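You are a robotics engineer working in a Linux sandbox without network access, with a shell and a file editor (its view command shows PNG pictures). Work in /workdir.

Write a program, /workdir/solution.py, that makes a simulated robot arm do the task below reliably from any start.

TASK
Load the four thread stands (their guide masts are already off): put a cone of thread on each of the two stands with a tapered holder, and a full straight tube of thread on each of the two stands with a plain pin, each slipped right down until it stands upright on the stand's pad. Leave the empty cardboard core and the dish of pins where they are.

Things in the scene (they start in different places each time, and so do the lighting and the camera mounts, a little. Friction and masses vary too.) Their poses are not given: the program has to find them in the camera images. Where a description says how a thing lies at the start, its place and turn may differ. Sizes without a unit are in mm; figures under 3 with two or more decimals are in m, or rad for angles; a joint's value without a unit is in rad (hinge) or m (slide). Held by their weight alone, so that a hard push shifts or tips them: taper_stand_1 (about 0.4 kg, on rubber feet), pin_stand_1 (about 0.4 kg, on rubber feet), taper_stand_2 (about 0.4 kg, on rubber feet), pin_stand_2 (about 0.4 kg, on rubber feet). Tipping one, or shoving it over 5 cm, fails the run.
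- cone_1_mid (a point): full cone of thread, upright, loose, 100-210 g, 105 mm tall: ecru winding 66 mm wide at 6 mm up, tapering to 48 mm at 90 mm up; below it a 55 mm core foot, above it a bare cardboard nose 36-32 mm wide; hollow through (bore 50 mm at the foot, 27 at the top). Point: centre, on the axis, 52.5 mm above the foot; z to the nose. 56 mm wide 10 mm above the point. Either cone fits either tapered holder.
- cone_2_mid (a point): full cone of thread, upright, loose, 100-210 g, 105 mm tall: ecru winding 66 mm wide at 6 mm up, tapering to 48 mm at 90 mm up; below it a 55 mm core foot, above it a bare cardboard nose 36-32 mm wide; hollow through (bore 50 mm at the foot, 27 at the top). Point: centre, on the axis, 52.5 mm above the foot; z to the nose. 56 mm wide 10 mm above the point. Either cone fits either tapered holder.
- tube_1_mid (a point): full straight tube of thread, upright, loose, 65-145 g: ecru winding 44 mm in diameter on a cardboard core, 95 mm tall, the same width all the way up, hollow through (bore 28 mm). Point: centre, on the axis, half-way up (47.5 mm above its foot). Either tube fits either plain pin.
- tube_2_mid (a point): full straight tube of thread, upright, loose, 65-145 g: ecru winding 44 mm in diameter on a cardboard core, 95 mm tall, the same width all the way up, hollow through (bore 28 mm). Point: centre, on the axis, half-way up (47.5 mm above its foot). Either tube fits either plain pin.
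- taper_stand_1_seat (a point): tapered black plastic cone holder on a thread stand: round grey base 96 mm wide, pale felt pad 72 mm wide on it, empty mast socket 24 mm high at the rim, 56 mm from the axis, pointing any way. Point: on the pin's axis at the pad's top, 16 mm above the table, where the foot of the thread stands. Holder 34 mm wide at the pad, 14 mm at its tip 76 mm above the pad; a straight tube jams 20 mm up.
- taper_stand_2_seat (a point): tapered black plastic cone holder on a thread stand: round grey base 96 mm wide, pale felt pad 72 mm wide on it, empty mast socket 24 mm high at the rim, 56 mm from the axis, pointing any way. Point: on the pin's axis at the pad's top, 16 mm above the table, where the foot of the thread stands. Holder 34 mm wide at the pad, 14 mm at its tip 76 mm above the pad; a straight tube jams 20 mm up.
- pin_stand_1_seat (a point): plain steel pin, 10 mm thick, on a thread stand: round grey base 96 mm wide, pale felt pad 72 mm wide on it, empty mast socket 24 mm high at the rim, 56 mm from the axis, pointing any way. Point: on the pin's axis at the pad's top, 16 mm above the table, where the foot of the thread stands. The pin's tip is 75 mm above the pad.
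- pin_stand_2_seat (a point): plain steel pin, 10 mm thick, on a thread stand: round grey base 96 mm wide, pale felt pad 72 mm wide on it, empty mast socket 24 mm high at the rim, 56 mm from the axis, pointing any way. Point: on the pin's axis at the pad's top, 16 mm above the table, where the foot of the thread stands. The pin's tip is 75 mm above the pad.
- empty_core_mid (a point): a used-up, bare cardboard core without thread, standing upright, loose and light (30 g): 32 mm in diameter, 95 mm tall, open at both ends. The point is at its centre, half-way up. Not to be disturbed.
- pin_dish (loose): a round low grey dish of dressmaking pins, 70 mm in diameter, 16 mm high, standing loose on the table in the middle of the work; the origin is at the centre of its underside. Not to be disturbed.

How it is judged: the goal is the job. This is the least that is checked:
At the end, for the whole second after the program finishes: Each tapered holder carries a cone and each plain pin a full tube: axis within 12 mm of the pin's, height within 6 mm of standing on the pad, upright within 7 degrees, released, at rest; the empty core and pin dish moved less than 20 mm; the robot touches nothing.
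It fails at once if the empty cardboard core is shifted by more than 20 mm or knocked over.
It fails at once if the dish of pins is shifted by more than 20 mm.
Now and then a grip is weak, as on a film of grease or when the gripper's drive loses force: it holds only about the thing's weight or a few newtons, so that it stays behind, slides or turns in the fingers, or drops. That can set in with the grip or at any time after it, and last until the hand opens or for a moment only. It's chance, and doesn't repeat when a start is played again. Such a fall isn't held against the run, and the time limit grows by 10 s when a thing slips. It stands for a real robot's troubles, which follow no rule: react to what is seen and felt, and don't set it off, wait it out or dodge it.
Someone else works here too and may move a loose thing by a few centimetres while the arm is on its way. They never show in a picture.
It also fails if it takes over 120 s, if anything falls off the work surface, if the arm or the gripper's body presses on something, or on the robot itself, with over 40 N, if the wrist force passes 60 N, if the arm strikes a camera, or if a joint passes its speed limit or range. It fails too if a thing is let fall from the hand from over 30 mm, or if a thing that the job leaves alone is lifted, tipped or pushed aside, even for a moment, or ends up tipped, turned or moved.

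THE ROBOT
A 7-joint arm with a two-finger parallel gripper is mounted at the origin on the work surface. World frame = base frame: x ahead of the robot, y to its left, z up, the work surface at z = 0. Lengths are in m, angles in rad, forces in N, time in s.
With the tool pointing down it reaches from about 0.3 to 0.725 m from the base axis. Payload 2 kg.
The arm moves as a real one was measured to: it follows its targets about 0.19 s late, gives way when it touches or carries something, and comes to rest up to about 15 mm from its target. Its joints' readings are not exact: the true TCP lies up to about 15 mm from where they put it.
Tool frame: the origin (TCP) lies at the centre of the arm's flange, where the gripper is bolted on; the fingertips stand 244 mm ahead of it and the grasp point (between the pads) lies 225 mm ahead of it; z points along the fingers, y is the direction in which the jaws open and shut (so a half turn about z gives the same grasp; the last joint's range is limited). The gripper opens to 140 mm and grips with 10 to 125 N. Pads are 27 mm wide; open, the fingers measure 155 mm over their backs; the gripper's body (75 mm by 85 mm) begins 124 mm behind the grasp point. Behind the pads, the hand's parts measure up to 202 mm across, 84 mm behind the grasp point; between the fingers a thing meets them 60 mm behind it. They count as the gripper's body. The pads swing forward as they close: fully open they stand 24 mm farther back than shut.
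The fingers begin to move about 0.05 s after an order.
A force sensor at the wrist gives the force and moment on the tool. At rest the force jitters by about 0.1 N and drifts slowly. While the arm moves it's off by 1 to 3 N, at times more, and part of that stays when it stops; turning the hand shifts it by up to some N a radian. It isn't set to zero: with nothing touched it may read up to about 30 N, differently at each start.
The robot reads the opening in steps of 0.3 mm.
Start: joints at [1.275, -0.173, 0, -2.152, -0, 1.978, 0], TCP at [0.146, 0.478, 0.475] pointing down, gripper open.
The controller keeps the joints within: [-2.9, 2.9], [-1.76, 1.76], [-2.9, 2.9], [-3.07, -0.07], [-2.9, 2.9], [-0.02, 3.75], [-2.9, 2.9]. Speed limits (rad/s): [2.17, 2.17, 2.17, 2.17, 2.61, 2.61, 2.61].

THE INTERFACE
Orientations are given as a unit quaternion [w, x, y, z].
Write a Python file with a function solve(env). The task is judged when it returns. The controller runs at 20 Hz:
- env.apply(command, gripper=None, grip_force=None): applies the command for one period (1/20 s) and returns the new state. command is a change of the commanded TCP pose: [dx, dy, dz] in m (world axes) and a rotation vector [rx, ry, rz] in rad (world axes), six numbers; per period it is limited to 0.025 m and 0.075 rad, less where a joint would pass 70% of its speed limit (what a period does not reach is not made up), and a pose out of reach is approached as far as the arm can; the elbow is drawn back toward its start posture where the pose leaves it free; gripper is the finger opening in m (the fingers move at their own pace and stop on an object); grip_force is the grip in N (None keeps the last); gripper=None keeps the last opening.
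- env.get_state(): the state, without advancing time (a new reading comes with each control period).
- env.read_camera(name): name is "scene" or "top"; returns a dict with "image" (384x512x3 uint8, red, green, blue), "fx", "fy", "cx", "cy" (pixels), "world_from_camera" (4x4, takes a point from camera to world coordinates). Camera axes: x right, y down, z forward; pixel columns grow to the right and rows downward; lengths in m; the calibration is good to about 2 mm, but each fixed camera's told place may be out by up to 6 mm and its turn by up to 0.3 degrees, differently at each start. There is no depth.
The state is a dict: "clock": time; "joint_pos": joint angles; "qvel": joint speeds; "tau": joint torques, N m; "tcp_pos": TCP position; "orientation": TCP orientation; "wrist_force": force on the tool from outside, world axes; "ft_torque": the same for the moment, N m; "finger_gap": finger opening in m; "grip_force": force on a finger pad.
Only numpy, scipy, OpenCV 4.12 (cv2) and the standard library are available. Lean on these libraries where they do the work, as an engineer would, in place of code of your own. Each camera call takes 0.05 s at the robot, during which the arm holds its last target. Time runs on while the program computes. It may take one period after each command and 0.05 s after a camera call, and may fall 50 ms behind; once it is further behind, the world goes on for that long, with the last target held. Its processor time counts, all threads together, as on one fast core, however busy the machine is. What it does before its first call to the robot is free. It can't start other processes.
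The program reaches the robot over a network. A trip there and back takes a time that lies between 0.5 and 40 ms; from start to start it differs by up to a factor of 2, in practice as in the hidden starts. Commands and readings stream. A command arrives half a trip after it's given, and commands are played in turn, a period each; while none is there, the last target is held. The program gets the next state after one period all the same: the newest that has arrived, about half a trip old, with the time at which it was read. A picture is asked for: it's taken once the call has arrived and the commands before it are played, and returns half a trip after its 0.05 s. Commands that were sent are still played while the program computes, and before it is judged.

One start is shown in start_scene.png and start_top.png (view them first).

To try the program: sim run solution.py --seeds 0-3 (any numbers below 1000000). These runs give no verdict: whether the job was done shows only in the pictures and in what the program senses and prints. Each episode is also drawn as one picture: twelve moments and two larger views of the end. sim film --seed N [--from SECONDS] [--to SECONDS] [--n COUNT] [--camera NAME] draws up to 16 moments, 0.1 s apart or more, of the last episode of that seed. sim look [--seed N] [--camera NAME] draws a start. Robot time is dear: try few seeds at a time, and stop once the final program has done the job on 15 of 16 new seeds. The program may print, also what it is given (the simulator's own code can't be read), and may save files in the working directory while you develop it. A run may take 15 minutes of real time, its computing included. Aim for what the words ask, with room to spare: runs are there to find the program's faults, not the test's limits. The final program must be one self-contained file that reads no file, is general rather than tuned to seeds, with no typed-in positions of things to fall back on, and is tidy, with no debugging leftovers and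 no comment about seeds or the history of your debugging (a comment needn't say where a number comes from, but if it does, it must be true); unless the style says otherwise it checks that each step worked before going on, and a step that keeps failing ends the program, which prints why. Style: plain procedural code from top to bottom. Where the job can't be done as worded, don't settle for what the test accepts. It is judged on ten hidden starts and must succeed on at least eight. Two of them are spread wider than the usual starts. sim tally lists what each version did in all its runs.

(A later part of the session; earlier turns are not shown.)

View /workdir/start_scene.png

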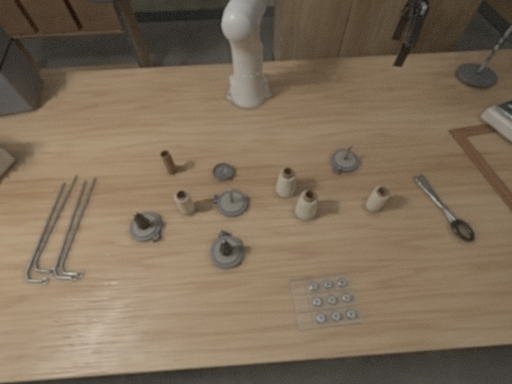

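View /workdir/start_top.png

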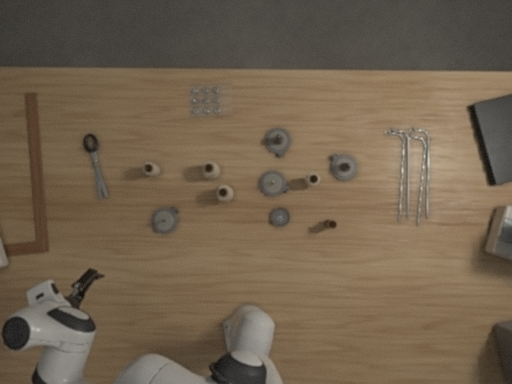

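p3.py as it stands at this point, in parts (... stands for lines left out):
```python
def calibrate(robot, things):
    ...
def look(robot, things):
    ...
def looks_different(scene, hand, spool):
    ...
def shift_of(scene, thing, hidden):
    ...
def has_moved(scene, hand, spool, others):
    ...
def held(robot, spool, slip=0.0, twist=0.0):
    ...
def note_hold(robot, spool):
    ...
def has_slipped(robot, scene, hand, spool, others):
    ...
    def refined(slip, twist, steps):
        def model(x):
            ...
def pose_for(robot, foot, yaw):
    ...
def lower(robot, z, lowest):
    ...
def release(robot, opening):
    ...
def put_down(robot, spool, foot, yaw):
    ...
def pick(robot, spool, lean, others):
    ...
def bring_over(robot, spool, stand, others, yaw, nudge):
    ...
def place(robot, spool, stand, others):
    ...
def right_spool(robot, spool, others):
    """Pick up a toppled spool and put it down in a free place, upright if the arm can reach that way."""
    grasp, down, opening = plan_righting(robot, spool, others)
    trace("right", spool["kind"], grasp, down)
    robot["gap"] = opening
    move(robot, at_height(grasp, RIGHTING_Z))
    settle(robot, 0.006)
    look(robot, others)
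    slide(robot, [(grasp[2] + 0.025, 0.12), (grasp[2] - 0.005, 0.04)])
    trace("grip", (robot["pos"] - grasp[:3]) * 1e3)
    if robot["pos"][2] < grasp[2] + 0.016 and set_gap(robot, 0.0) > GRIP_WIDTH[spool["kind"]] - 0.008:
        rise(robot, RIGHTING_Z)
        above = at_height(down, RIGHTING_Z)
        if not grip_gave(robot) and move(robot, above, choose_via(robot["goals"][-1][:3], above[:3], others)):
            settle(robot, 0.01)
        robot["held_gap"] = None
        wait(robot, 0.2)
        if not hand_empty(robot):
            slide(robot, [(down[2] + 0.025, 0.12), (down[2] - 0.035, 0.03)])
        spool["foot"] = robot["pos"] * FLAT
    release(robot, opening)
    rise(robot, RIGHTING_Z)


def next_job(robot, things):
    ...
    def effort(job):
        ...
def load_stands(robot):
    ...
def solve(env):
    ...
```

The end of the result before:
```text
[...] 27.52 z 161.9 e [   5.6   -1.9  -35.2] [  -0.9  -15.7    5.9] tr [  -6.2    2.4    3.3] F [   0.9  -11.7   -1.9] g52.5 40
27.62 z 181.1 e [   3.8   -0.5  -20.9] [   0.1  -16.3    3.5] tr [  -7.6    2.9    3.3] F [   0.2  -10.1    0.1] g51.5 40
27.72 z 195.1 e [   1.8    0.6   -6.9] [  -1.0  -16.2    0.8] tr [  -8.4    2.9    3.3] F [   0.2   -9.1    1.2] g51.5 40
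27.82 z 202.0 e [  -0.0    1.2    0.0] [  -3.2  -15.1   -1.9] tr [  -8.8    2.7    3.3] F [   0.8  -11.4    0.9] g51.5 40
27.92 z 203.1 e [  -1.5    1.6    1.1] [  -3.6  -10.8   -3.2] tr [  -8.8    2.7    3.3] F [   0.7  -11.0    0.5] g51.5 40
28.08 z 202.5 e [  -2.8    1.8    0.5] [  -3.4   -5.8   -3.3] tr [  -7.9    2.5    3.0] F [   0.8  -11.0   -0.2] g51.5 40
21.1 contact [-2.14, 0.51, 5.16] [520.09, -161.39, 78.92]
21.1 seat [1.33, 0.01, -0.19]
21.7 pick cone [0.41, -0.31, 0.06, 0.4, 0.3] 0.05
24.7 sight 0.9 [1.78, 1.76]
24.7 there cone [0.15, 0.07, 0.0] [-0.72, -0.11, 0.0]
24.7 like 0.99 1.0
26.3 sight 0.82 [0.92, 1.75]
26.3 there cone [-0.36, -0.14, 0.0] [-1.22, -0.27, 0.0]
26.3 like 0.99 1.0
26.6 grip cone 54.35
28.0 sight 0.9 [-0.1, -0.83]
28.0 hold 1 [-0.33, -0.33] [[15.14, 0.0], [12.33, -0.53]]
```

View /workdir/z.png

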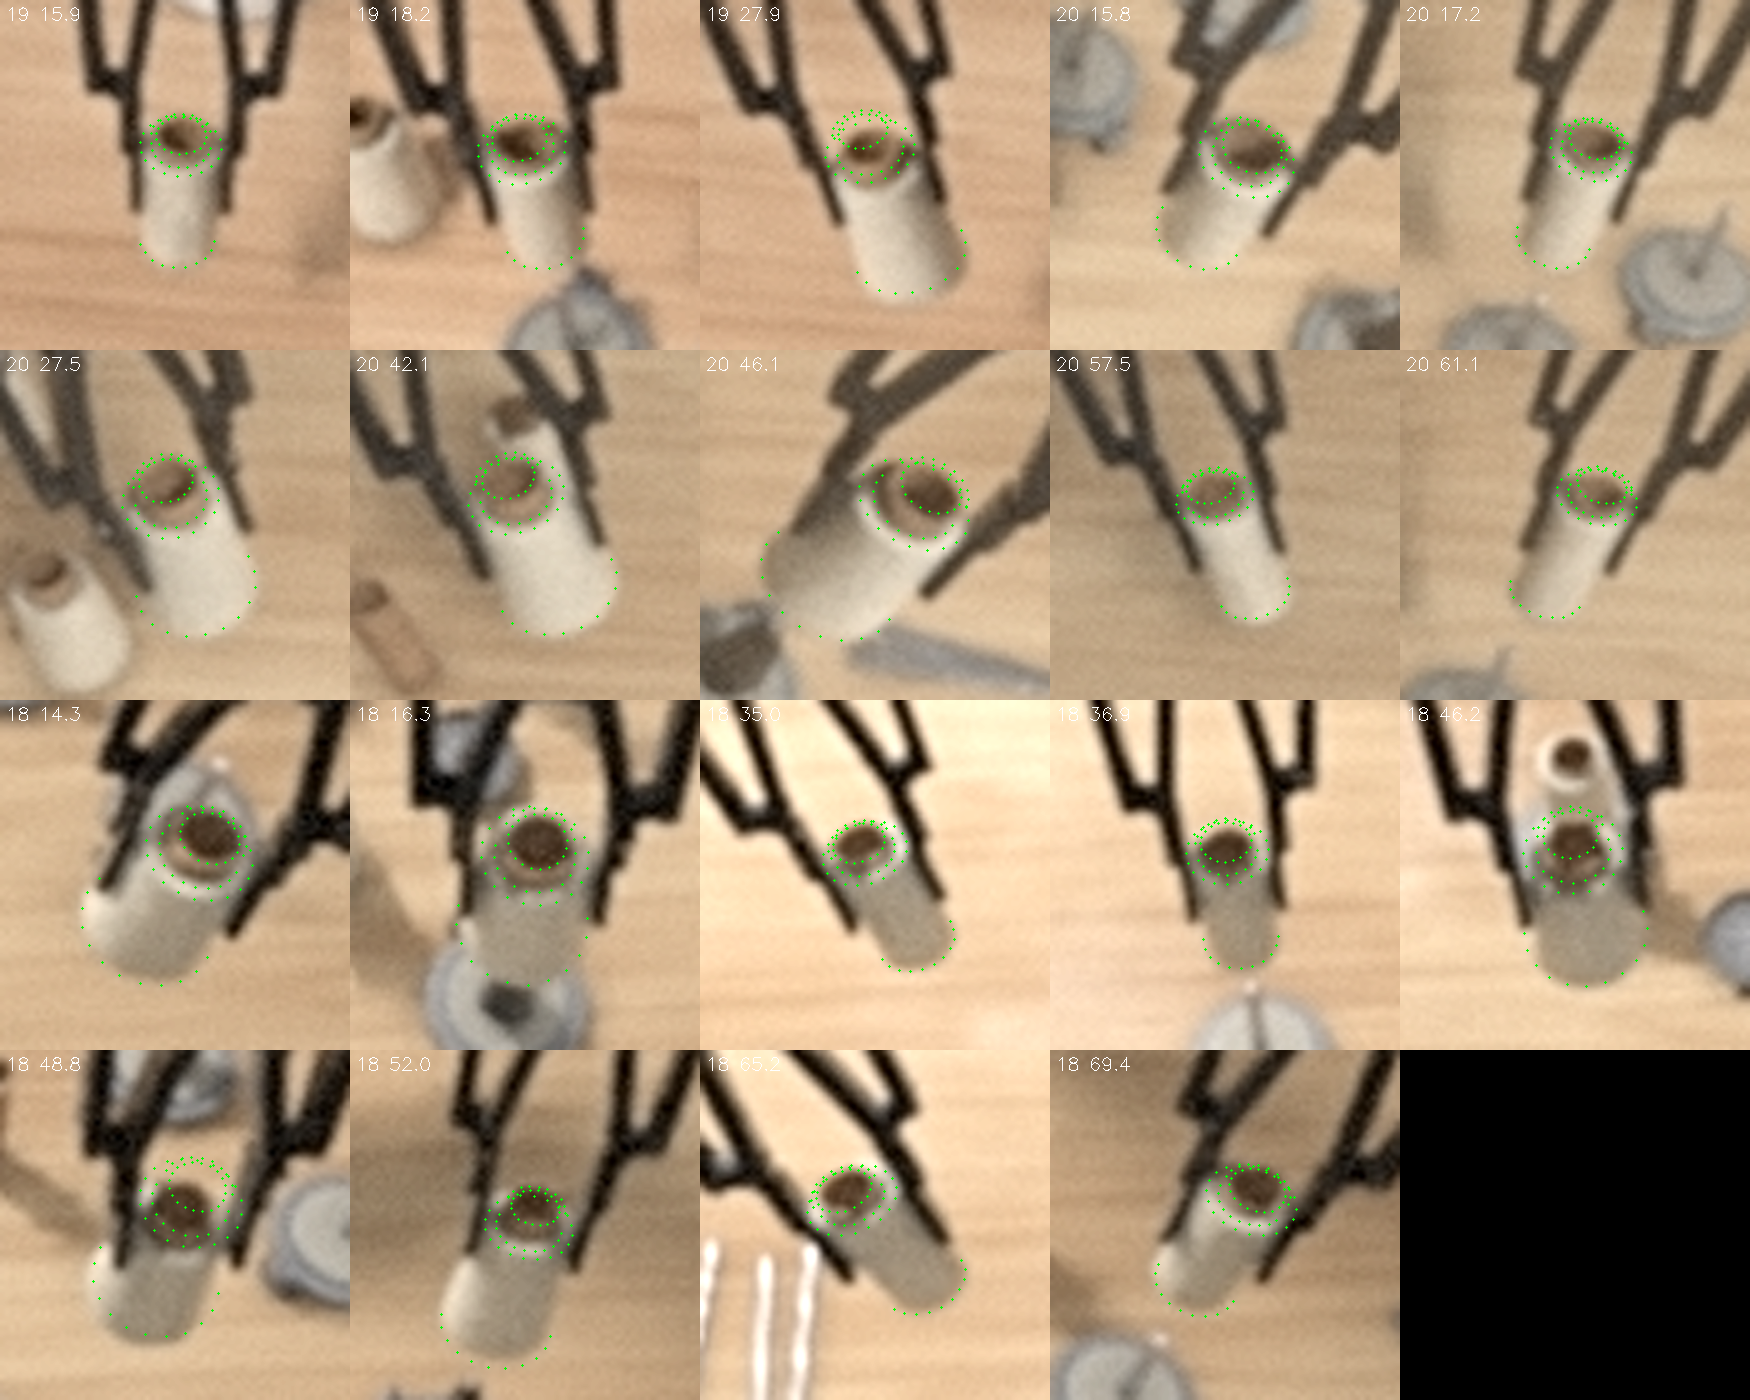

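```bash
cd /workdir; python3 - <<'E'
def rep(a,b):
    global s
    assert s.count(a)==1,(s.count(a),a)
    s=s.replace(a,b)
s=open('p3.py').read()
rep('''    slide(robot, [(grasp[2] + 0.025, 0.12), (grasp[2] - 0.005, 0.04)])
''','''    if not slide(robot, [(grasp[2] + 0.025, 0.12), (grasp[2], 0.04)]):
        settle(robot, 0.003)
''')
open('p3.py','w').write(s)
E
cat p1.py p2.py p3.py | grep -v -E '^\s*trace(_tick)?\(' > solution.py; cat p1.py p2.py p3.py tail.py > dev.py; awk 'length>120{print FILENAME": "FNR": "length}' solution.py; cat solution.py | head -520
```

```bash
cd /workdir; sed -n '480,850p' solution.py
```

```text
solution.py: 460: 123
solution.py: 659: 121
solution.py: 813: 124
solution.py: 1099: 123
"""Load four thread stands: cones onto the tapered holders, tubes onto the plain pins.

Things are located by fitting their known shapes to the pictures. The arm's reading errors are
estimated as it works, from sightings of its fingers and from one touch of the table.
"""
import cv2
import numpy as np
from scipy import ndimage
from scipy.optimize import least_squares
from scipy.spatial.transform import Rotation as Rot

UP = np.array([0.0, 0.0, 1.0])
FLAT = np.array([1.0, 1.0, 0.0])

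# The things. A shape is a list of convex parts, later ones covering earlier ones;
# a part is the hull of rings given as (height, radius) in mm.
BASE = [[(0, 48), (13, 48)], [(13, 48)], [(16, 36)]]
PROFILE = {
    "cone": [[(6, 33), (90, 24)], [(90, 24)], [(90, 18), (105, 16)], [(105, 13)]],
    "tube": [[(8, 22), (87, 22)], [(87, 22)], [(87, 16), (95, 16)], [(95, 13.5)]],
    "core": [[(0, 16), (95, 16)], [(95, 13.5)]],
    "taper": BASE + [[(16, 17), (92, 7)]],
    "pin": BASE + [[(16, 5), (91, 5)]],
    "dish": [[(0, 35), (16, 35)], [(16, 32)]],
}
UNDERSIDE = {"cone": [[(6, 33)], [(0, 25)]], "tube": [[(8, 22)], [(0, 13.5)]]}
HEIGHT = {"cone": 0.105, "tube": 0.095, "core": 0.095, "taper": 0.092, "pin": 0.091, "dish": 0.016}
RADIUS = {"cone": 0.033, "tube": 0.022, "core": 0.016, "taper": 0.048, "pin": 0.048, "dish": 0.035}
HOLDER = {"cone": "taper", "tube": "pin"}
PAD_Z = 0.016
CIRCLE = 1.008 * np.array([[np.cos(a), np.sin(a), 0.0] for a in np.arange(20) * np.pi / 10])

# The arm: modified Denavit-Hartenberg rows (a, d, alpha in quarter turns), and its limits.
LINKS = [(0, 0.333, 0), (0, 0, -1), (0, 0.316, 1), (0.0825, 0, 1), (-0.0825, 0.384, -1), (0, 0, 1), (0.088, 0, 1)]
FLANGE = 0.107
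JOINT_LOW = np.array([-2.9, -1.76, -2.9, -3.07, -2.9, -0.02, -2.9])
JOINT_HIGH = np.array([2.9, 1.76, 2.9, -0.07, 2.9, 3.75, 2.9])
JOINT_SPEED = np.array([2.17, 2.17, 2.17, 2.17, 2.61, 2.61, 2.61])
PERIOD = 0.05
LAG = 4                 # periods by which the arm trails its target
FRICTION_ERROR = np.repeat([0.016, 0.05], 3)    # the most by which it comes to rest off its target
HAND = 0.225            # flange to grasp point; all poses below are those of the grasp point
WRIST_ROOM = [(-225, 60), (-250, 90), (-280, 90), (-310, 90), (-340, 90), (-370, 70)]    # rings that hold the wrist

LEAN = 0.3              # the hand leans away from the scene camera so that it sees the fingers
GRIP_HEIGHT = 0.062     # of the grasp point above a spool's foot: over the centre of mass
GRIP_FORCE = 40.0
GRIP_WIDTH = {"cone": 0.056, "tube": 0.044}
OPENING = {"cone": 0.096, "tube": 0.084}
TRAVEL_Z = 0.175        # empty hand: the fingertips clear a loaded stand
CARRY_Z = 0.14          # loaded hand: the spool's foot clears a loaded stand
RIGHTING_Z = 0.2        # grasp point while a toppled spool is turned
TOUCH_FORCE = 5.0
TRIES = 6               # per spool


class Failure(Exception):
    """A step kept failing; the message says why."""


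# ---------------------------------------------------------------- shapes

def rings(profile, foot, axis):
    across = np.cross(axis, [1.0, 0.0, 0.0] if abs(axis[0]) < 0.7 else UP)
    across /= np.linalg.norm(across)
    frame = np.array([across, np.cross(axis, across), axis])
    return np.vstack([CIRCLE * r + UP * z for z, r in profile]) / 1000 @ frame + foot


def shape(thing, **changes):
    """The convex parts of a thing, in world coordinates."""
    thing = dict(thing, **changes)
    foot = thing["foot"]
    profile = PROFILE[thing["kind"]] + (UNDERSIDE[thing["kind"]] if thing.get("toppled") else [])
    parts = [rings(part, foot, thing["axis"]) for part in profile]
    if "socket" in thing:
        out = np.array([np.cos(thing["socket"]), np.sin(thing["socket"]), 0.0])
        parts.insert(2, np.vstack([rings([(3, 10), (13, 10)], foot + 0.045 * out, UP),
                                   rings([(3, 9), (24, 9)], foot + 0.056 * out, UP)]))
    return parts


def shapes(things, *but):
    return [part for thing in things if not any(thing is b for b in but) for part in shape(thing)]


def spools_of(things):
    return [thing for thing in things if thing["kind"] in HOLDER]


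def stands_of(things):
    return [thing for thing in things if "socket" in thing]


def tip_reach(gap):
    """How far the fingertips stand ahead of the grasp point."""
    return 0.144 + 0.1 * np.sqrt(1 - (gap / 0.2 - 0.05) ** 2) - HAND


def mirrored(bars, pos, turn):
    """Both fingers' copies of prisms given as ([(y, z), ...], half width) in mm in the hand's frame."""
    return [np.array([(x, side * y, z) for x in (-half, half) for y, z in corners]) / 1000 @ turn.T + pos
            for side in (1, -1) for corners, half in bars]


def finger_shape(pos, turn, gap):
    """The fingers' pads and links as they show in the pictures."""
    y, z = 500 * gap, 1000 * tip_reach(gap)
    return mirrored([
        ([(y + 1.5, z), (y + 6.5, z), (y + 6.5, z - 70), (y + 1.5, z - 70)], 11.5),
        ([(y + 3, z - 37), (y + 11.5, z - 37), (y + 11.5, z - 72), (y + 3, z - 72)], 8.5),
        ([(y + 4.2, z - 69.5), (y + 12.4, z - 73), (14.8, -154.7), (6.6, -151.3)], 12.3),
        ([(y + 5, z - 67), (y + 28, z - 74), (y + 28, z - 83), (y + 5, z - 74)], 8.6),
        ([(y + 21, z - 76), (y + 30, z - 76), (59, -165), (50, -165)], 12.0)], pos, turn)


def hand_shape(pos, turn, gap):
    """The fingers, the gripper's body and the wrist."""
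    return finger_shape(pos, turn, gap) + [
        mirrored([([(-43, -124), (43, -124), (65, -160), (-65, -160), (-43, -225), (43, -225)], 38)], pos, turn)[0],
        rings([(-225, 55), (-380, 55)], pos, turn[:, 2])]


# ---------------------------------------------------------------- pictures

def take_view(robot, name, count=1):
    """A picture as brightness and tint; the tint is zero on the wood, in light and in shadow."""
    shots = [robot["env"].read_camera(name) for _ in range(count)]
    rgb = np.mean([shot["image"] for shot in shots], axis=0, dtype=np.float32)
    grey = rgb @ np.full(3, 1 / 3, np.float32)
    warmth = rgb[..., 0] - rgb[..., 2]
    coarse = np.clip(400 * warmth[::4, ::4] / (grey[::4, ::4] + 1), 0, 255).astype(np.uint8)
    wood = cv2.resize(cv2.medianBlur(coarse, 25).astype(np.float32) / 400, grey.shape[::-1])
    shot = shots[0]
    tint = warmth - wood * grey
    view = {"grey": grey, "tint": tint, "hue": tint / (grey + 5), "told": shot["world_from_camera"],
            "f": np.array([shot["fx"], shot["fy"]]), "c": np.array([shot["cx"], shot["cy"]])}
    return corrected(view, robot["camera_fix"][name])


def corrected(view, fix):
    told = view["told"]
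    return dict(view, at=told[:3, 3] + fix[:3], axes=Rot.from_rotvec(fix[3:]).as_matrix() @ told[:3, :3])


def project(view, points):
    local = (points - view["at"]) @ view["axes"]
    return local[..., :2] / local[..., 2:] * view["f"] + view["c"]


def unproject(view, pixel, z):
    ray = view["axes"] @ np.append((pixel - view["c"]) / view["f"], 1.0)
    return view["at"] + ray * (z - view["at"][2]) / ray[2]


def sample(view, channel, points):
    return ndimage.map_coordinates(view[channel], project(view, points).T[::-1], order=1)


def outline(view, parts, grow):
    """Mask of the pixels that the parts cover, grown by some pixels."""
    mask = np.zeros(view["grey"].shape, np.uint8)
    for part in parts:
        cv2.fillConvexPoly(mask, cv2.convexHull(np.round(project(view, part)).astype(np.int32)), 1)
    return cv2.dilate(mask, cv2.getStructuringElement(cv2.MORPH_ELLIPSE, (2 * grow + 1,) * 2)) > 0


def cut_out(view, parts, hidden=(), margin=4):
    """The pixels on and around the parts, less those that the hidden parts may cover."""
    mask = outline(view, parts, margin)
    if not mask.any():
        raise Failure("something that must be seen is outside the camera's view")
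    left, top, width, height = cv2.boundingRect(mask.astype(np.uint8))
    v, u = np.mgrid[top:top + height, left:left + width]
    used = (mask & ~outline(view, hidden, 2))[v, u].ravel()
    pixels = np.c_[u.ravel(), v.ravel()].astype(np.float32)
    spot = (pixels[used] - pixels.mean(axis=0)) / [width, height]
    data = np.c_[view["grey"][v, u].ravel(), 4 * view["tint"][v, u].ravel()][used]
    return {"view": view, "size": u.shape, "pixels": pixels, "used": used, "data": data.astype(float),
            "ramp": np.c_[np.ones(len(spot)), spot], "weight": np.ones((len(spot), 1))}


def render(crop, parts, merged=False):
    """Each pixel's share of every part (or of all as one) and of the background, blurred like the camera."""
    free = np.ones(len(crop["pixels"]), np.float32)
    layers = []
    for part in parts[::-1]:
        hull = cv2.convexHull(project(crop["view"], part).astype(np.float32))[:, 0]
        edge = np.roll(hull, -1, axis=0) - hull
        normal = edge[:, ::-1] * np.float32([1, -1]) / (np.hypot(*edge.T)[:, None] + 1e-9)
        outside = (normal @ crop["pixels"].T - (normal * hull).sum(axis=1)[:, None]).max(axis=0)
        layers.append(np.clip(0.5 - outside, 0, free))
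        free = free - layers[-1]
    stack = np.stack(([1 - free] if merged else layers) + [free], axis=1)
    return cv2.GaussianBlur(stack.reshape(*crop["size"], -1), (7, 7), 1.0).reshape(len(free), -1)


def misfit(crop, parts, merged=False):
    """What is left of the picture when each part is given the smooth colour that suits it best."""
    shares = render(crop, parts, merged)[crop["used"]]
    basis = (shares[:, :, None] * crop["ramp"][:, None, :]).reshape(len(shares), 3 * shares.shape[1])
    weighted = basis * crop["weight"]
    ridge = np.diag(np.tile([1e-3, 0.03, 0.03], shares.shape[1]))
    return crop["data"] - basis @ np.linalg.solve(weighted.T @ basis + ridge, weighted.T @ crop["data"])


def fit(crops, model, steps, rounds=8, merged=False):
    """Robust Gauss-Newton fit of model(x) to the crops, from x = 0; steps sets the scale of each unknown."""
    crops = [dict(crop) for crop in crops]
    x = np.zeros(len(steps))

    def residual(at):
        parts = model(at)
        return np.concatenate([(misfit(c, parts, merged) * c["weight"] ** 0.5).ravel() for c in crops])

    for _ in range(rounds):
        for crop in crops:
            crop["weight"] = 1 / (1 + (misfit(crop, model(x), merged) ** 2).sum(axis=1, keepdims=True) / 20 ** 2)
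        error = residual(x)
        slope = np.array([residual(x + step) - error for step in np.diag(steps)])
        change = -np.linalg.solve(slope @ slope.T + 5 * np.eye(len(x)), slope @ error)
        x = x + np.clip(1.3 * change, -6, 6) * steps
        if np.abs(change).max() < 0.2:
            break
    return x


def fit_foot(crops, thing, **changes):
    """Where an upright thing stands."""
    thing = dict(thing, **changes)
    shift = fit(crops, lambda x: shape(thing, foot=thing["foot"] + [*x, 0]), [0.0005] * 2)
    return thing["foot"] + [*shift, 0]


def cost(crops, parts):
    return sum(np.log((misfit(crop, parts) ** 2).mean(axis=0)).mean() / 2 for crop in crops)


def disc_mean(image, outer, inner=0.0):
    n = int(outer) + 1
    r = np.hypot(*np.mgrid[-n:n + 1, -n:n + 1])
    kernel = np.clip(outer + 0.5 - r, 0, 1) - (np.clip(inner + 0.5 - r, 0, 1) if inner else 0)
    return cv2.filter2D(image, -1, kernel / kernel.sum())


def peaks(top, score, count, apart, z, reach=(0.24, 0.82)):
    """The best places in front of the arm in a score map of the top view, as (point at height z, score)."""
    arc = np.array([[np.cos(a), np.sin(a), 0.0] for a in np.linspace(-1.15, 1.15, 16)])
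    area = np.zeros(score.shape, np.uint8)
    cv2.fillPoly(area, [project(top, np.vstack([reach[1] * arc, reach[0] * arc[::-1]])).astype(np.int32)], 1)
    score = np.where(area > 0, score, -9).astype(np.float32)
    found = []
    for _ in range(count):
        _, best, _, pixel = cv2.minMaxLoc(score)
        found.append((unproject(top, np.array(pixel), z), best))
        cv2.circle(score, pixel, int(apart * pixels_per_metre(top)), -9, -1)
    return found


def pixels_per_metre(top):
    return top["f"][0] / top["at"][2]


def bore_score(top):
    """About 1 on the bore of an upright spool or core: brown, and darker than everything around it."""
    m = pixels_per_metre(top)
    grey = top["grey"] + 1
    ring = (np.abs(np.hypot(*np.mgrid[-9:10, -9:10]) - 0.02 * m) < 0.6).astype(np.uint8)
    return (2 - disc_mean(grey, 0.011 * m) / disc_mean(grey, 0.028 * m, 0.018 * m)
            - disc_mean(grey, 0.009 * m) / cv2.erode(cv2.blur(grey, (3, 3)), ring)
            + 2 * np.minimum(disc_mean(top["hue"], 0.011 * m), 0.1))


# ---------------------------------------------------------------- first survey

def detect(top):
    """Rough places of the four stands, the dish, and the five things with a bore."""
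    m = pixels_per_metre(top)
    greyness = np.clip(-top["hue"], 0, 0.25)

    def away_from(found, radius):
        return ~outline(top, [rings([(0, radius)], point, UP) for point, _ in found], 0)

    base = np.minimum(disc_mean(greyness, 0.045 * m, 0.037 * m), disc_mean(greyness, 0.036 * m, 0.022 * m))
    stands = peaks(top, base - disc_mean(greyness, 0.064 * m, 0.054 * m), 4, 0.09, 0.012)
    bores = peaks(top, bore_score(top) * away_from(stands, 35), 5, 0.045, 0.1)
    disc = cv2.getStructuringElement(cv2.MORPH_ELLIPSE, (2 * round(0.022 * m) + 1,) * 2)
    round_and_grey = cv2.erode(cv2.blur(greyness, (3, 3)), disc) - disc_mean(greyness, 0.048 * m, 0.039 * m)
    dish = peaks(top, round_and_grey * away_from(stands, 70) * away_from(bores, 40), 1, 0.09, 0.012)
    if min(s for _, s in stands + dish) < 0.08 or min(s for _, s in bores) < 0.6:
        return None
    things = [{"kind": kind, "foot": point * FLAT, "axis": UP}
              for kind, found in (("taper", stands), ("dish", dish), ("cone", bores)) for point, _ in found]
    angles = np.arange(36) * np.pi / 18
    for stand in things[:4]:
        rim = stand["foot"] + np.c_[0.057 * np.cos(angles), 0.057 * np.sin(angles), np.full(36, 0.015)]
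        stand["socket"] = angles[ndimage.gaussian_filter1d(sample(top, "hue", rim), 1, mode="wrap").argmin()]
    return things


def bore_height(views, thing):
    """The height of a spool's bore, triangulated from the two views."""
    rough = thing["foot"] + 0.1 * UP
    pixels = []
    for view in views:
        crop = cut_out(view, [rings([(0, 16)], rough, UP)], margin=2)
        shift = fit([crop], lambda x: [rings([(0, 13.5)], rough + [*x, 0], UP)], [0.0005] * 2)
        pixels.append(project(view, rough + [*shift, 0]))
    return min(np.arange(0.09, 0.11, 0.0005),
               key=lambda z: np.linalg.norm(unproject(views[0], pixels[0], z) - unproject(views[1], pixels[1], z)))


def tell_apart(top, scene, things, group, kinds):
    """Give the first kind to the two things that it suits best, the second to the other two."""
    lead = []
    for thing in group:
        crops = [cut_out(view, shape(thing, kind=kinds[0]), shapes(things, thing)) for view in (top, scene)]
        costs = [cost(crops, shape(thing, kind=kind, foot=fit_foot(crops, thing, kind=kind))) for kind in kinds]
        lead.append(costs[0] - costs[1])
        if kinds[0] == "cone":
            lead[-1] -= 40 * (bore_height((top, scene), thing) - 0.1)
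    for rank, index in enumerate(np.argsort(lead)):
        group[index]["kind"] = kinds[rank // 2]


def align_cameras(robot, top, scene, things, margin):
    """Correct both cameras' told poses so that they agree about the things; returns the corrected views."""
    seen = []
    for thing in things:
        z = 0.012 if RADIUS[thing["kind"]] > 0.034 else HEIGHT[thing["kind"]] - 0.01
        crops = [cut_out(view, shape(thing), shapes(things, thing), margin) for view in (top, scene)]
        seen.append([project(crop["view"], fit_foot([crop], thing) + z * UP) for crop in crops] + [z])

    def places(fix):
        views = corrected(top, fix[:6]), corrected(scene, fix[6:])
        return np.array([[unproject(views[0], a, z), unproject(views[1], b, z)] for a, b, z in seen])

    fix = least_squares(lambda f: np.r_[np.diff(places(f), axis=1).ravel() / 0.001, f / 0.003],
                        np.zeros(12), x_scale=0.001, loss="soft_l1").x
    for thing, place in zip(things, places(fix)):
        thing["foot"] = place.mean(axis=0) * FLAT
    robot["camera_fix"] = {"top": fix[:6], "scene": fix[6:]}
    return corrected(top, fix[:6]), corrected(scene, fix[6:])


def survey(robot):
    """Find and name all ten things."""
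    for _ in range(3):
        top, scene = take_view(robot, "top", 2), take_view(robot, "scene", 2)
        things = detect(top)
        if things:
            break
    else:
        raise Failure("the top camera does not show four stands, a dish, four spools and a core")
    top, scene = align_cameras(robot, top, scene, things[:5], 6)
    tell_apart(top, scene, things, things[:4], ("taper", "pin"))
    side = np.outer(np.linspace(0.015, 0.06, 8), UP)
    max(things[5:], key=lambda thing: sample(scene, "hue", thing["foot"] + side).mean())["kind"] = "core"
    for _ in range(2):
        tell_apart(top, scene, things, spools_of(things), ("cone", "tube"))
        top, scene = align_cameras(robot, top, scene, things, 4)
    for thing in things:
        thing["pictured"] = scene
    robot["eye"] = scene["at"]
    robot["bare_hue"] = np.where(outline(top, shapes(things[5:]), 2), 0, top["hue"])
    return things


# ---------------------------------------------------------------- later surveys

def backdrop(view, parts, things):
    """The parts of those things that show close to the given parts."""
    area = outline(view, parts, 6)
    return shapes([thing for thing in things if (area & outline(view, shape(thing), 0)).any()])


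def nearest_stand(point, things):
    """The stand closest to the point, and the distance from its axis."""
    return min(((stand, np.linalg.norm((stand["foot"] - point)[:2])) for stand in stands_of(things)),
               key=lambda pair: pair[1])


def find_upright(views, spool, bore, known):
    """Fit the spool under a bore seen from above, and note the stand that it is seated on, if any."""
    stand, apart = nearest_stand(bore, known)
    z = PAD_Z if apart < 0.05 else 0.0
    foot = unproject(views[0], project(views[0], bore), z + HEIGHT[spool["kind"]]) * FLAT + z * UP
    spool.update(foot=foot, axis=UP, toppled=False, on=None)
    if apart > 0.1:
        spool["foot"] = fit_foot([cut_out(view, shape(spool), shapes(known)) for view in views], spool)
        return

    def posed(x):
        axis = rotation(np.r_[x[3:], 0, 0, 0][:3]) @ UP
        return dict(spool, foot=foot + x[:3] + HEIGHT[spool["kind"]] * (UP - axis), axis=axis)

    # On a stand it may be stuck part of the way down; at a stand's rim it may also lean.
    crops = [cut_out(view, shape(spool), shapes(known, stand), 5) for view in views]
    steps = [0.0005] * 3 + [0.01] * 2 * int(apart > 0.03)
    spool.update(posed(fit(crops, lambda x: shape(stand) + shape(posed(x)), steps, rounds=12)))
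    off = spool["foot"] - stand["foot"] - PAD_Z * UP
    if stand["kind"] == HOLDER[spool["kind"]] and np.hypot(*off[:2]) < 0.018 and off[2] < 0.012:
        spool["on"] = stand
    elif spool["axis"][2] > np.cos(0.12):
        spool.update(foot=spool["foot"] + GRIP_HEIGHT * (spool["axis"] - UP), axis=UP)


def find_fallen(robot, views, spool, known):
    """Find a spool whose bore does not show where the top view has changed colour; most likely it lies on its side."""
    top, kind = views[0], spool["kind"]
    change = (robot["bare_hue"] - top["hue"]) * np.where(robot["bare_hue"] < -0.2, -1, 1)
    change[(top["hue"] > -0.02) | outline(top, shapes(known, *stands_of(known)), 3)] = 0
    m = pixels_per_metre(top)
    change = np.clip(change, 0, 0.2).astype(np.float32)
    score = disc_mean(change, 0.03 * m) - disc_mean(change, 0.09 * m, 0.065 * m)
    (middle, strength), = peaks(top, score, 1, 0.09, RADIUS[kind] - 0.003, reach=(0.15, 0.95))
    if strength < 0.025:
        raise Failure(f"a {kind} is nowhere to be seen")
    spool.update(toppled=True, on=None)

    def lying(x):
        pitch = x[4] - (0.107 if kind == "cone" else 0)
        axis = np.array([np.cos(x[2]) * np.cos(pitch), np.sin(x[2]) * np.cos(pitch), np.sin(pitch)])
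        return dict(spool, foot=middle + [x[0], x[1], x[3]] - 0.047 * axis, axis=axis)

    area = [rings([(-15, 60), (15, 60), (80, 30)], middle, UP)]
    behind = backdrop(top, area, known)
    crops = [cut_out(view, area, margin=2) for view in views]

    def refined(start, crops, steps):
        spare = np.zeros(5 - len(steps))
        return start + np.r_[fit(crops, lambda x: behind + shape(lying(start + np.r_[x, spare])), steps), spare]

    def badness(x):
        return cost(crops, behind + shape(lying(x)))

    turns = np.arange(0, 2 * np.pi if kind == "cone" else np.pi, np.pi / 8)
    starts = sorted((np.array([0, 0, turn, 0, 0]) for turn in turns), key=badness)[:2]
    starts += [start + [0, 0, np.pi, 0, 0] for start in starts[:1] if kind == "cone"]
    best = min((refined(start, crops[:1], [0.001, 0.001, 0.02]) for start in starts), key=badness)
    best = refined(best, crops, [0.0005, 0.0005, 0.015, 0.0005, 0.015])
    spool.update(lying(best))
    bore = bore_score(top)
    bore[~outline(top, [rings([(80, 35)], middle, UP)], 0)] = -9
    standing = dict(spool)
    find_upright(views, standing, unproject(top, np.array(cv2.minMaxLoc(bore)[3]), 0.1), known)
    if cost(crops, behind + shape(standing)) < badness(best):
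        spool.update(standing)


def spool_tops(robot, top, things):
    """Where upright spools and the core show from above: by their bores, or on a stand by their warmer colour."""
    warmer = top["hue"] - robot["bare_hue"]
    found = []
    for stand in stands_of(things):
        middle = outline(top, [rings([(40, 18), (90, 14)], stand["foot"], UP)], 0)
        if warmer[middle].mean() > 0.07:
            found.append(stand["foot"] + (PAD_Z + 0.1) * UP)
    for point, strength in peaks(top, bore_score(top), 8, 0.035, 0.1, reach=(0.24, 0.88)):
        expected = any(np.linalg.norm((point - thing["foot"])[:2]) < 0.01 and not thing.get("toppled") for thing in things)
        if nearest_stand(point, things)[1] > 0.035 and strength > (0.6 if expected else 0.9):
            found.append(point)
    return found


def resurvey(robot, things):
    """With the arm out of the way and everything at rest, find the stands and the spools again."""
    go_home(robot)
    top = take_view(robot, "top")
    for _ in range(12):
        wait(robot, 0.25)
        before, top = top, take_view(robot, "top", 2)
        motion = disc_mean(np.abs(top["grey"] - before["grey"]), 4)
        if peaks(top, motion, 1, 0.09, 0.0)[0][1] < 5:
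            break
    views = top, take_view(robot, "scene", 2)
    spools = spools_of(things)
    known = [thing for thing in things if thing["kind"] not in HOLDER]
    for stand in stands_of(things):
        stand["foot"] = fit_foot([cut_out(view, shape(stand), shapes(things, stand), 6) for view in views], stand)
    bores = spool_tops(robot, top, things)
    waiting = spools + [thing for thing in things if thing["kind"] == "core"]
    while bores and waiting:
        gaps = [[np.linalg.norm((bore - thing["foot"])[:2]) for bore in bores] for thing in waiting]
        row, column = np.unravel_index(np.argmin(gaps), np.shape(gaps))
        thing, bore = waiting.pop(row), bores.pop(column)
        if thing["kind"] != "core":
            find_upright(views, thing, bore, known)
            known.append(thing)
    for spool in spools_of(waiting):
        find_fallen(robot, views, spool, known)
        known.append(spool)
    for thing in things:
        thing["pictured"] = views[1]


# ---------------------------------------------------------------- where the hand really is

def kinematics(joints):
    """Grasp point, hand axes, Jacobian (velocity over angular velocity) and joint centres for these angles."""
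    turn, pos, axes, origins = np.eye(3), np.zeros(3), [], []
    for (a, d, quarter), angle in zip(LINKS, joints):
        c, s, ca = np.cos(angle), np.sin(angle), 1 - abs(quarter)
        pos = pos + a * turn[:, 0]
        turn = turn @ np.array([[c, -s, 0], [ca * s, ca * c, -quarter], [quarter * s, quarter * c, ca]])
        pos = pos + d * turn[:, 2]
        axes.append(turn[:, 2])
        origins.append(pos)
    pos = pos + (FLANGE + HAND) * turn[:, 2]
    return pos, turn, np.vstack([np.cross(axes, pos - np.array(origins)).T, np.transpose(axes)]), origins


def error_model(robot):
    """The pose by the joints' readings, and how ten unknowns (joint offsets, camera shift) would move it."""
    pos, turn, jacobian, _ = kinematics(robot["state"]["joint_pos"])
    ray = pos - robot["eye"]
    along_ray = np.c_[np.eye(2), -ray[:2] / ray[2]]
    return pos, turn, np.c_[jacobian, np.vstack([along_ray, np.zeros((4, 3))])], along_ray
```

```text
        stand["foot"] = fit_foot([cut_out(view, shape(stand), shapes(things, stand), 6) for view in views], stand)
    bores = spool_tops(robot, top, things)
    waiting = spools + [thing for thing in things if thing["kind"] == "core"]
    while bores and waiting:
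        gaps = [[np.linalg.norm((bore - thing["foot"])[:2]) for bore in bores] for thing in waiting]
        row, column = np.unravel_index(np.argmin(gaps), np.shape(gaps))
        thing, bore = waiting.pop(row), bores.pop(column)
        if thing["kind"] != "core":
            find_upright(views, thing, bore, known)
            known.append(thing)
    for spool in spools_of(waiting):
        find_fallen(robot, views, spool, known)
        known.append(spool)
    for thing in things:
        thing["pictured"] = views[1]


# ---------------------------------------------------------------- where the hand really is

def kinematics(joints):
    """Grasp point, hand axes, Jacobian (velocity over angular velocity) and joint centres for these angles."""
    turn, pos, axes, origins = np.eye(3), np.zeros(3), [], []
    for (a, d, quarter), angle in zip(LINKS, joints):
        c, s, ca = np.cos(angle), np.sin(angle), 1 - abs(quarter)
        pos = pos + a * turn[:, 0]
        turn = turn @ np.array([[c, -s, 0], [ca * s, ca * c, -quarter], [quarter * s, quarter * c, ca]])
        pos = pos + d * turn[:, 2]
        axes.append(turn[:, 2])
        origins.append(pos)
    pos = pos + (FLANGE + HAND) * turn[:, 2]
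    return pos, turn, np.vstack([np.cross(axes, pos - np.array(origins)).T, np.transpose(axes)]), origins


def error_model(robot):
    """The pose by the joints' readings, and how ten unknowns (joint offsets, camera shift) would move it."""
    pos, turn, jacobian, _ = kinematics(robot["state"]["joint_pos"])
    ray = pos - robot["eye"]
    along_ray = np.c_[np.eye(2), -ray[:2] / ray[2]]
    return pos, turn, np.c_[jacobian, np.vstack([along_ray, np.zeros((4, 3))])], along_ray


def update_pose(robot):
    pos, turn, effect, _ = error_model(robot)
    robot["reading_error"] = error = effect @ robot["offsets"]
    robot["pos"], robot["turn"] = pos + error[:3], rotation(error[3:]) @ turn


def learn(robot, directions, surprise, noise):
    """Kalman update: along these directions the hand was found this far from where it was thought to be."""
    seen = directions @ error_model(robot)[2][:3]
    spread = robot["spread"]
    gain = spread @ seen.T @ np.linalg.inv(seen @ spread @ seen.T + noise ** 2 * np.eye(len(seen)))
    robot["offsets"] = robot["offsets"] + gain @ surprise
    robot["spread"] = spread - gain @ seen @ spread
    update_pose(robot)


def sight_fingers(robot, scene, things, search=3):
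    """Correct the hand's pose by the fingers' outline, sought within some pixels; False if it is not found."""
    pos, turn, gap = robot["pos"], robot["turn"], robot["state"]["finger_gap"]
    y, z = 500 * gap, 1000 * tip_reach(gap)
    lower = [([(y - 6, z), (y + 14, z), (y + 32, z - 72), (y + 25, z - 105), (y - 20, z - 105)], 13)]
    crop = cut_out(scene, mirrored(lower, pos, turn))
    template = render(crop, finger_shape(pos, turn, gap), True)[:, 0].reshape(crop["size"])
    (height, width), (left, top) = crop["size"], crop["pixels"][0].astype(int)
    window = np.pad(scene["grey"], search, mode="edge")[top:top + height + 2 * search, left:left + width + 2 * search]
    darkness = -np.minimum(window, np.float32(0.8 * np.percentile(window, 75)))
    _, match, _, corner = cv2.minMaxLoc(cv2.matchTemplate(darkness, template, cv2.TM_CCOEFF_NORMED))
    rough = unproject(scene, project(scene, pos) + corner - search, pos[2])
    dark_parts = [shape(thing)[-1] for thing in things if thing["kind"] not in ("pin", "dish")]
    crop = cut_out(scene, mirrored(lower, rough, turn), dark_parts)
    crop["data"] = crop["data"][:, :1]
    shift = fit([crop], lambda x: finger_shape(rough + [*x, 0], turn, gap), [0.0005] * 2, merged=True)
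    surprise = (rough - pos)[:2] + shift
    if match < 0.55 or np.linalg.norm(shift) > 0.007:
        return False
    learn(robot, error_model(robot)[3], surprise, 0.001)
    return True


# ---------------------------------------------------------------- motion

def rotation(vector):
    return Rot.from_rotvec(vector).as_matrix()


def turn_between(start, end):
    return Rot.from_matrix(end @ start.T).as_rotvec()


def hand_turn(yaw, lean):
    """Fingers down, jaws level, the fingertips leading the wrist in the direction yaw."""
    return Rot.from_euler("ZYX", [yaw, -lean, np.pi]).as_matrix()


def pose(pos, yaw, lean):
    return np.r_[pos, yaw, lean]


def at_height(goal, z):
    return np.r_[goal[:2], z, goal[3:]]


def pose_change(start, end):
    return np.r_[end[:3] - start[:3], turn_between(hand_turn(*start[3:]), hand_turn(*end[3:]))]


def connect(env):
    """Everything that the program knows about the robot, in one dictionary."""
    state = env.get_state()
    pos, turn, _, _ = kinematics(state["joint_pos"])
    home = pose(pos, np.arctan2(turn[1, 0], turn[0, 0]), 0)
    return {"env": env, "state": state, "pos": pos, "turn": turn, "home": home, "rest": state["joint_pos"],
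            "sent": (state["tcp_pos"], turn), "goals": [home] * (LAG + 1), "trim": np.zeros(6),
            "forces": [state["wrist_force"]] * 6, "gap": state["finger_gap"], "held_gap": None,
            "offsets": np.zeros(10), "spread": np.diag([0.008 ** 2] * 7 + [0.004 ** 2] * 3),
            "reading_error": np.zeros(6), "camera_fix": {"top": np.zeros(6), "scene": np.zeros(6)}}


def tick(robot, goal=None, gains=(0, 0, 0, 0, 0, 0)):
    """One control period toward the goal pose; the gains (1/s) work off the error that friction leaves."""
    goal = robot["goals"][-1] if goal is None else goal
    robot["goals"] = robot["goals"][1:] + [goal]
    due = robot["goals"][0]
    behind = np.r_[due[:3] - robot["pos"], turn_between(robot["turn"], hand_turn(*due[3:]))]
    trim = robot["trim"] + PERIOD * np.array(gains) * behind
    extra = trim - robot["reading_error"]
    turn = rotation(extra[3:]) @ hand_turn(*goal[3:])
    shift = goal[:3] + extra[:3] - HAND * turn[:, 2] - robot["sent"][0]
    spin = turn_between(robot["sent"][1], turn)
    shift *= min(1, 0.024 / (np.linalg.norm(shift) + 1e-12))
    spin *= min(1, 0.072 / (np.linalg.norm(spin) + 1e-12))
    robot["state"] = robot["env"].apply(np.r_[shift, spin], gripper=robot["gap"], grip_force=GRIP_FORCE)
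    robot["forces"] = robot["forces"][1:] + [robot["state"]["wrist_force"]]
    # More trim than friction can explain means that the controller dropped part of a command.
    robot["trim"] = np.clip(trim, -FRICTION_ERROR, FRICTION_ERROR)
    dropped = trim - robot["trim"]
    robot["sent"] = (robot["sent"][0] + shift - dropped[:3] + HAND * np.cross(dropped[3:], turn[:, 2]),
                     rotation(spin - dropped[3:]) @ robot["sent"][1])
    update_pose(robot)


def wait(robot, seconds):
    for _ in range(round(seconds / PERIOD)):
        tick(robot)


def settle(robot, within):
    """Bring the hand to rest on its goal; False if it does not get there."""
    for count in range(50):
        before = robot["pos"]
        tick(robot, gains=[2.7] * 6)
        miss = np.linalg.norm((robot["goals"][-1][:3] - robot["pos"]) * [1, 1, 0.5])
        if count >= 1 and miss < within and np.linalg.norm(robot["pos"] - before) < 0.0004:
            return True
    return miss < 2 * within


def grip_gave(robot):
    """Whether the fingers have closed further on their load: it is sliding out, or gone."""
    return robot["held_gap"] is not None and robot["state"]["finger_gap"] < robot["held_gap"] - 0.0035


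def hand_empty(robot):
    """Whether the fingers are closer together than any part of a spool is wide."""
    return robot["state"]["finger_gap"] < 0.025


def along(start, end, via, u):
    """The pose a share u of the way from start to end, on a curve drawn toward the point via."""
    goal = start + u * (end - start)
    if via is not None:
        goal[:3] = (1 - u) ** 2 * start[:3] + 2 * u * (1 - u) * via + u * u * end[:3]
    return goal


def move(robot, end, via=None):
    """A smooth free move, slowed where a joint would go too fast. Cut short, and False, if the grip gives."""
    start = robot["goals"][-1]
    length = np.linalg.norm(np.diff([along(start, end, via, u)[:3] for u in np.linspace(0, 1, 9)], axis=0), axis=1).sum()
    seconds = max(length / 0.3, 1.7 * length ** 0.5, np.linalg.norm(end[3:] - start[3:]) / 0.9) + 0.1
    done = 0.0

    def goal_at(share):
        share = min(share, 1.0)
        return along(start, end, via, share * share * (3 - 2 * share))

    while done < 1:
        change = pose_change(goal_at(done), goal_at(done + PERIOD / seconds))
        rates = np.linalg.pinv(kinematics(robot["state"]["joint_pos"])[2], 0.02) @ change / PERIOD
        done += PERIOD / seconds / max(1, np.abs(rates / JOINT_SPEED).max() / 0.52)
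        robot["trim"] *= 0.9
        tick(robot, goal_at(done))
        if grip_gave(robot):
            return False
    wait(robot, LAG * PERIOD)
    return True


def slide(robot, legs, guarded=True):
    """Straight up or down through legs of (height, speed), holding the line. True if stopped by a contact."""
    free_force = np.mean(robot["forces"], axis=0)
    start = robot["goals"][-1]
    z, heights, pace = start[2], [], 0.0
    for height, speed in legs:
        while abs(height - z) > 1e-6:
            pace = min(speed, pace + 0.025, (0.8 * abs(height - z)) ** 0.5 + 0.02)
            z += np.clip(height - z, -pace * PERIOD, pace * PERIOD)
            heights.append(z)
    for z in heights + [z] * LAG:
        tick(robot, at_height(start, z), gains=[2.7, 2.7, 0, 2.7, 2.7, 2.7])
        push = np.median(robot["forces"][-3:], axis=0) - free_force
        if guarded and (push[2] > TOUCH_FORCE or np.linalg.norm(push) > 2 * TOUCH_FORCE):
            robot["goals"] = [at_height(start, robot["pos"][2])] * (LAG + 1)
            robot["trim"][2] = 0
            return True
        if grip_gave(robot):
            break
    return False


def set_gap(robot, gap):
    """Open or close the fingers, wait until they stop, and return their opening."""
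    robot["gap"] = gap
    gaps = []
    while len(gaps) < 5 or (np.ptp(gaps[-3:]) > 0.0004 and len(gaps) < 50):
        tick(robot)
        gaps.append(robot["state"]["finger_gap"])
    robot["held_gap"] = gaps[-1] if gap == 0 else None
    return gaps[-1]


def rise(robot, z=TRAVEL_Z):
    if robot["goals"][-1][2] < z - 0.002:
        slide(robot, [(z, 0.2)], guarded=False)


def travel(robot, end):
    """Move the empty hand above the things. Long ways bend outward: near the base they swing the elbow round."""
    rise(robot)
    start = robot["goals"][-1]
    middle = (start + end)[:3] / 2
    reach = np.hypot(*middle[:2])
    bend = np.clip(2 * (0.54 - reach), 0, 0.6 * np.linalg.norm((end - start)[:2]))
    move(robot, end, middle + bend * middle * FLAT / reach)


def go_home(robot):
    travel(robot, robot["home"])


# ---------------------------------------------------------------- planning

def distance_to(points, thing):
    """Least distance from the points to a thing, taken as cylinders about its axis."""
    up = (points - thing["foot"]) @ thing["axis"]
    out = np.linalg.norm(points - thing["foot"] - up[:, None] * thing["axis"], axis=1)
    kind = thing["kind"]
    cylinders = [(0.066, 0.024), (0.017, 0.092)] if "socket" in thing else [(RADIUS[kind], HEIGHT[kind])]
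    return min(np.maximum(out - radius, np.maximum(up - height, -up)).min() for radius, height in cylinders)


def clearance(goal, gap, things):
    """Room between the things and the hand in this pose; the core and the dish are given extra."""
    parts = hand_shape(goal[:3], hand_turn(*goal[3:]), gap)
    points = np.vstack([((part[:, None] + part) / 2).reshape(-1, 3) for part in parts[:-1]]
                       + [rings(WRIST_ROOM, goal[:3], hand_turn(*goal[3:])[:, 2])])
    return min(distance_to(points, thing) - 0.005 * (thing["kind"] in ("core", "dish")) for thing in things)


def choose_lean(*places):
    """The hand's lean for these places: less near the base, where the elbow would reach its limit."""
    return np.clip((min(np.hypot(*place[:2]) for place in places) - 0.335) / 0.3, 0, LEAN)


def choose_yaw(robot, pos, lean, gap, things):
    """The yaw that keeps the hand clear of the things and shows the camera the space between the fingers."""
    facing = np.arctan2(robot["eye"][1] - pos[1], robot["eye"][0] - pos[0])
    outward = np.arctan2(pos[1], pos[0])

    def drawback(yaw):
        reach = np.hypot(*(pos - HAND * hand_turn(yaw, lean)[:, 2])[:2])
        return ((yaw - 0.7 * facing) ** 2 + 150 * max(0, 0.02 - clearance(pose(pos, yaw, lean), gap, things))
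                + 30 * max(0, reach - 0.69) + 5 * max(0, abs(yaw - outward) - 2))

    return min(facing + np.linspace(-1.35, 1.35, 19), key=drawback)


def choose_via(start, end, things):
    """A bend that keeps a load from passing over things, above all the core and the dish."""
    across = np.cross(end - start, UP)
    across /= np.linalg.norm(across) + 1e-9
    u = np.linspace(0, 1, 30)[:, None]

    def drawback(via):
        path = ((1 - u) ** 2 * start + 2 * u * (1 - u) * via + u * u * end)[:, :2]
        reach = np.hypot(*path.T)
        risk = 1 + 15 * np.maximum(0, 0.5 - reach) + 200 * (np.maximum(0, 0.42 - reach) + np.maximum(0, reach - 0.72))
        for thing in things:
            apart = np.linalg.norm(path - thing["foot"][:2], axis=1) / (RADIUS[thing["kind"]] + 0.05)
            risk += np.exp(-apart ** 2) * (20 if thing["kind"] in ("core", "dish") else 4)
        return risk[1:] @ np.linalg.norm(np.diff(path, axis=0), axis=1)

    return min((start + share * (end - start) + side * across
                for share in (0.2, 0.5, 0.8) for side in np.linspace(-0.4, 0.4, 17)), key=drawback)


def free_spots(things, near):
    """Three places on the table among the things, roomy and close to near."""
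    feet = np.array([thing["foot"] for thing in things])
    radii = np.array([RADIUS[thing["kind"]] for thing in things])
    spots = [np.array([x, y, 0.0]) for x in np.arange(0.3, 0.66, 0.02)
             for y in np.arange(-0.36, 0.37, 0.02) if 0.44 < np.hypot(x, y) < 0.64]
    spots.sort(key=lambda spot: 0.1 * np.linalg.norm((spot - near)[:2])
               - min(0.09, (np.linalg.norm((feet - spot)[:, :2], axis=1) - radii).min()))
    chosen = []
    for spot in spots:
        if len(chosen) < 3 and all(np.linalg.norm(spot - other) > 0.1 for other in chosen):
            chosen.append(spot)
    return chosen


def rehearse(robot, joints, goals):
    """The joint angles after following the goals as the controller would; None if the arm cannot."""
    for start, end in zip(goals, goals[1:]):
        count = int(max(np.linalg.norm(end[:3] - start[:3]) / 0.05, np.linalg.norm(end[3:] - start[3:]) / 0.15)) + 2
        for u in np.r_[np.linspace(0, 1, count)[1:], 1]:
            goal = along(start, end, None, u)
            pos, turn, jacobian, _ = kinematics(joints)
            inverse = np.linalg.pinv(jacobian, 0.02)
            drift = 0.05 * (robot["rest"] - joints)
            joints = joints + drift + inverse @ (np.r_[goal[:3] - pos, turn_between(turn, hand_turn(*goal[3:]))]
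                                                 - jacobian @ drift)
            if (joints < JOINT_LOW + 0.1).any() or (joints > JOINT_HIGH - 0.1).any() or joints[3] > -0.8 or joints[5] < 0.7:
                return None
        pos, _, _, centres = kinematics(joints)
        if np.linalg.norm(pos - end[:3]) > 0.003 or min(centre[2] for centre in centres) < 0.18:
            return None
    return joints


def plan_righting(robot, spool, others):
    """Poses to take a toppled spool and to put it down: upright if the arm can, else lying in a better direction."""
    kind, opening = spool["kind"], 2 * RADIUS[spool["kind"]] + 0.026
    middle = spool["foot"] + HEIGHT[kind] / 2 * spool["axis"]
    outward = np.arctan2(middle[1], middle[0])
    grasps = []
    for axis in [spool["axis"]] + [-spool["axis"]] * (kind == "tube"):
        for side in (1, -1):
            yaw = outward + (np.arctan2(side * axis[1], side * axis[0]) - outward + np.pi) % (2 * np.pi) - np.pi
            for slant in (0.8, 0.6, 1.0, 1.15, np.arccos(axis[2]), np.arccos(axis[2]) + 0.3):
                lean = side * (slant - np.arccos(axis[2]))
                grasp = pose(middle - 0.005 * hand_turn(yaw, lean)[:, 2], yaw, lean)
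                room = clearance(grasp, opening, others)
                rank = abs(slant - 0.8) + 0.1 * abs(yaw - outward) + 60 * max(0, 0.008 - room)
                grasps.append((rank, grasp, side, slant))
    spots = free_spots(others, middle)
    for _, grasp, side, slant in sorted(grasps, key=lambda option: option[0]):
        above = at_height(grasp, RIGHTING_Z)
        joints = rehearse(robot, robot["state"]["joint_pos"], [robot["goals"][-1], above, grasp, above])
        if joints is None or clearance(grasp, opening, [t for t in others if t["kind"] in ("core", "dish")]) < -0.002:
            continue
        for spot in spots:
            if slant < 1.2:
                downs = [pose(spot + (HEIGHT[kind] / 2 + 0.005 * np.cos(slant)) * UP, grasp[3] + swing, side * slant)
                         for swing in (0, 0.5, -0.5, 1, -1, 1.5, -1.5, 2, -2, 2.5, -2.5)]
            else:
                downs = [pose(spot + (RADIUS[kind] + 0.002) * UP, np.arctan2(spot[1], spot[0]) + swing, grasp[4])
                         for swing in np.sign(grasp[3] - outward) * np.array([1.5, -1.5])]
            for down in downs:
                if (clearance(down, opening, others) > 0.015
```

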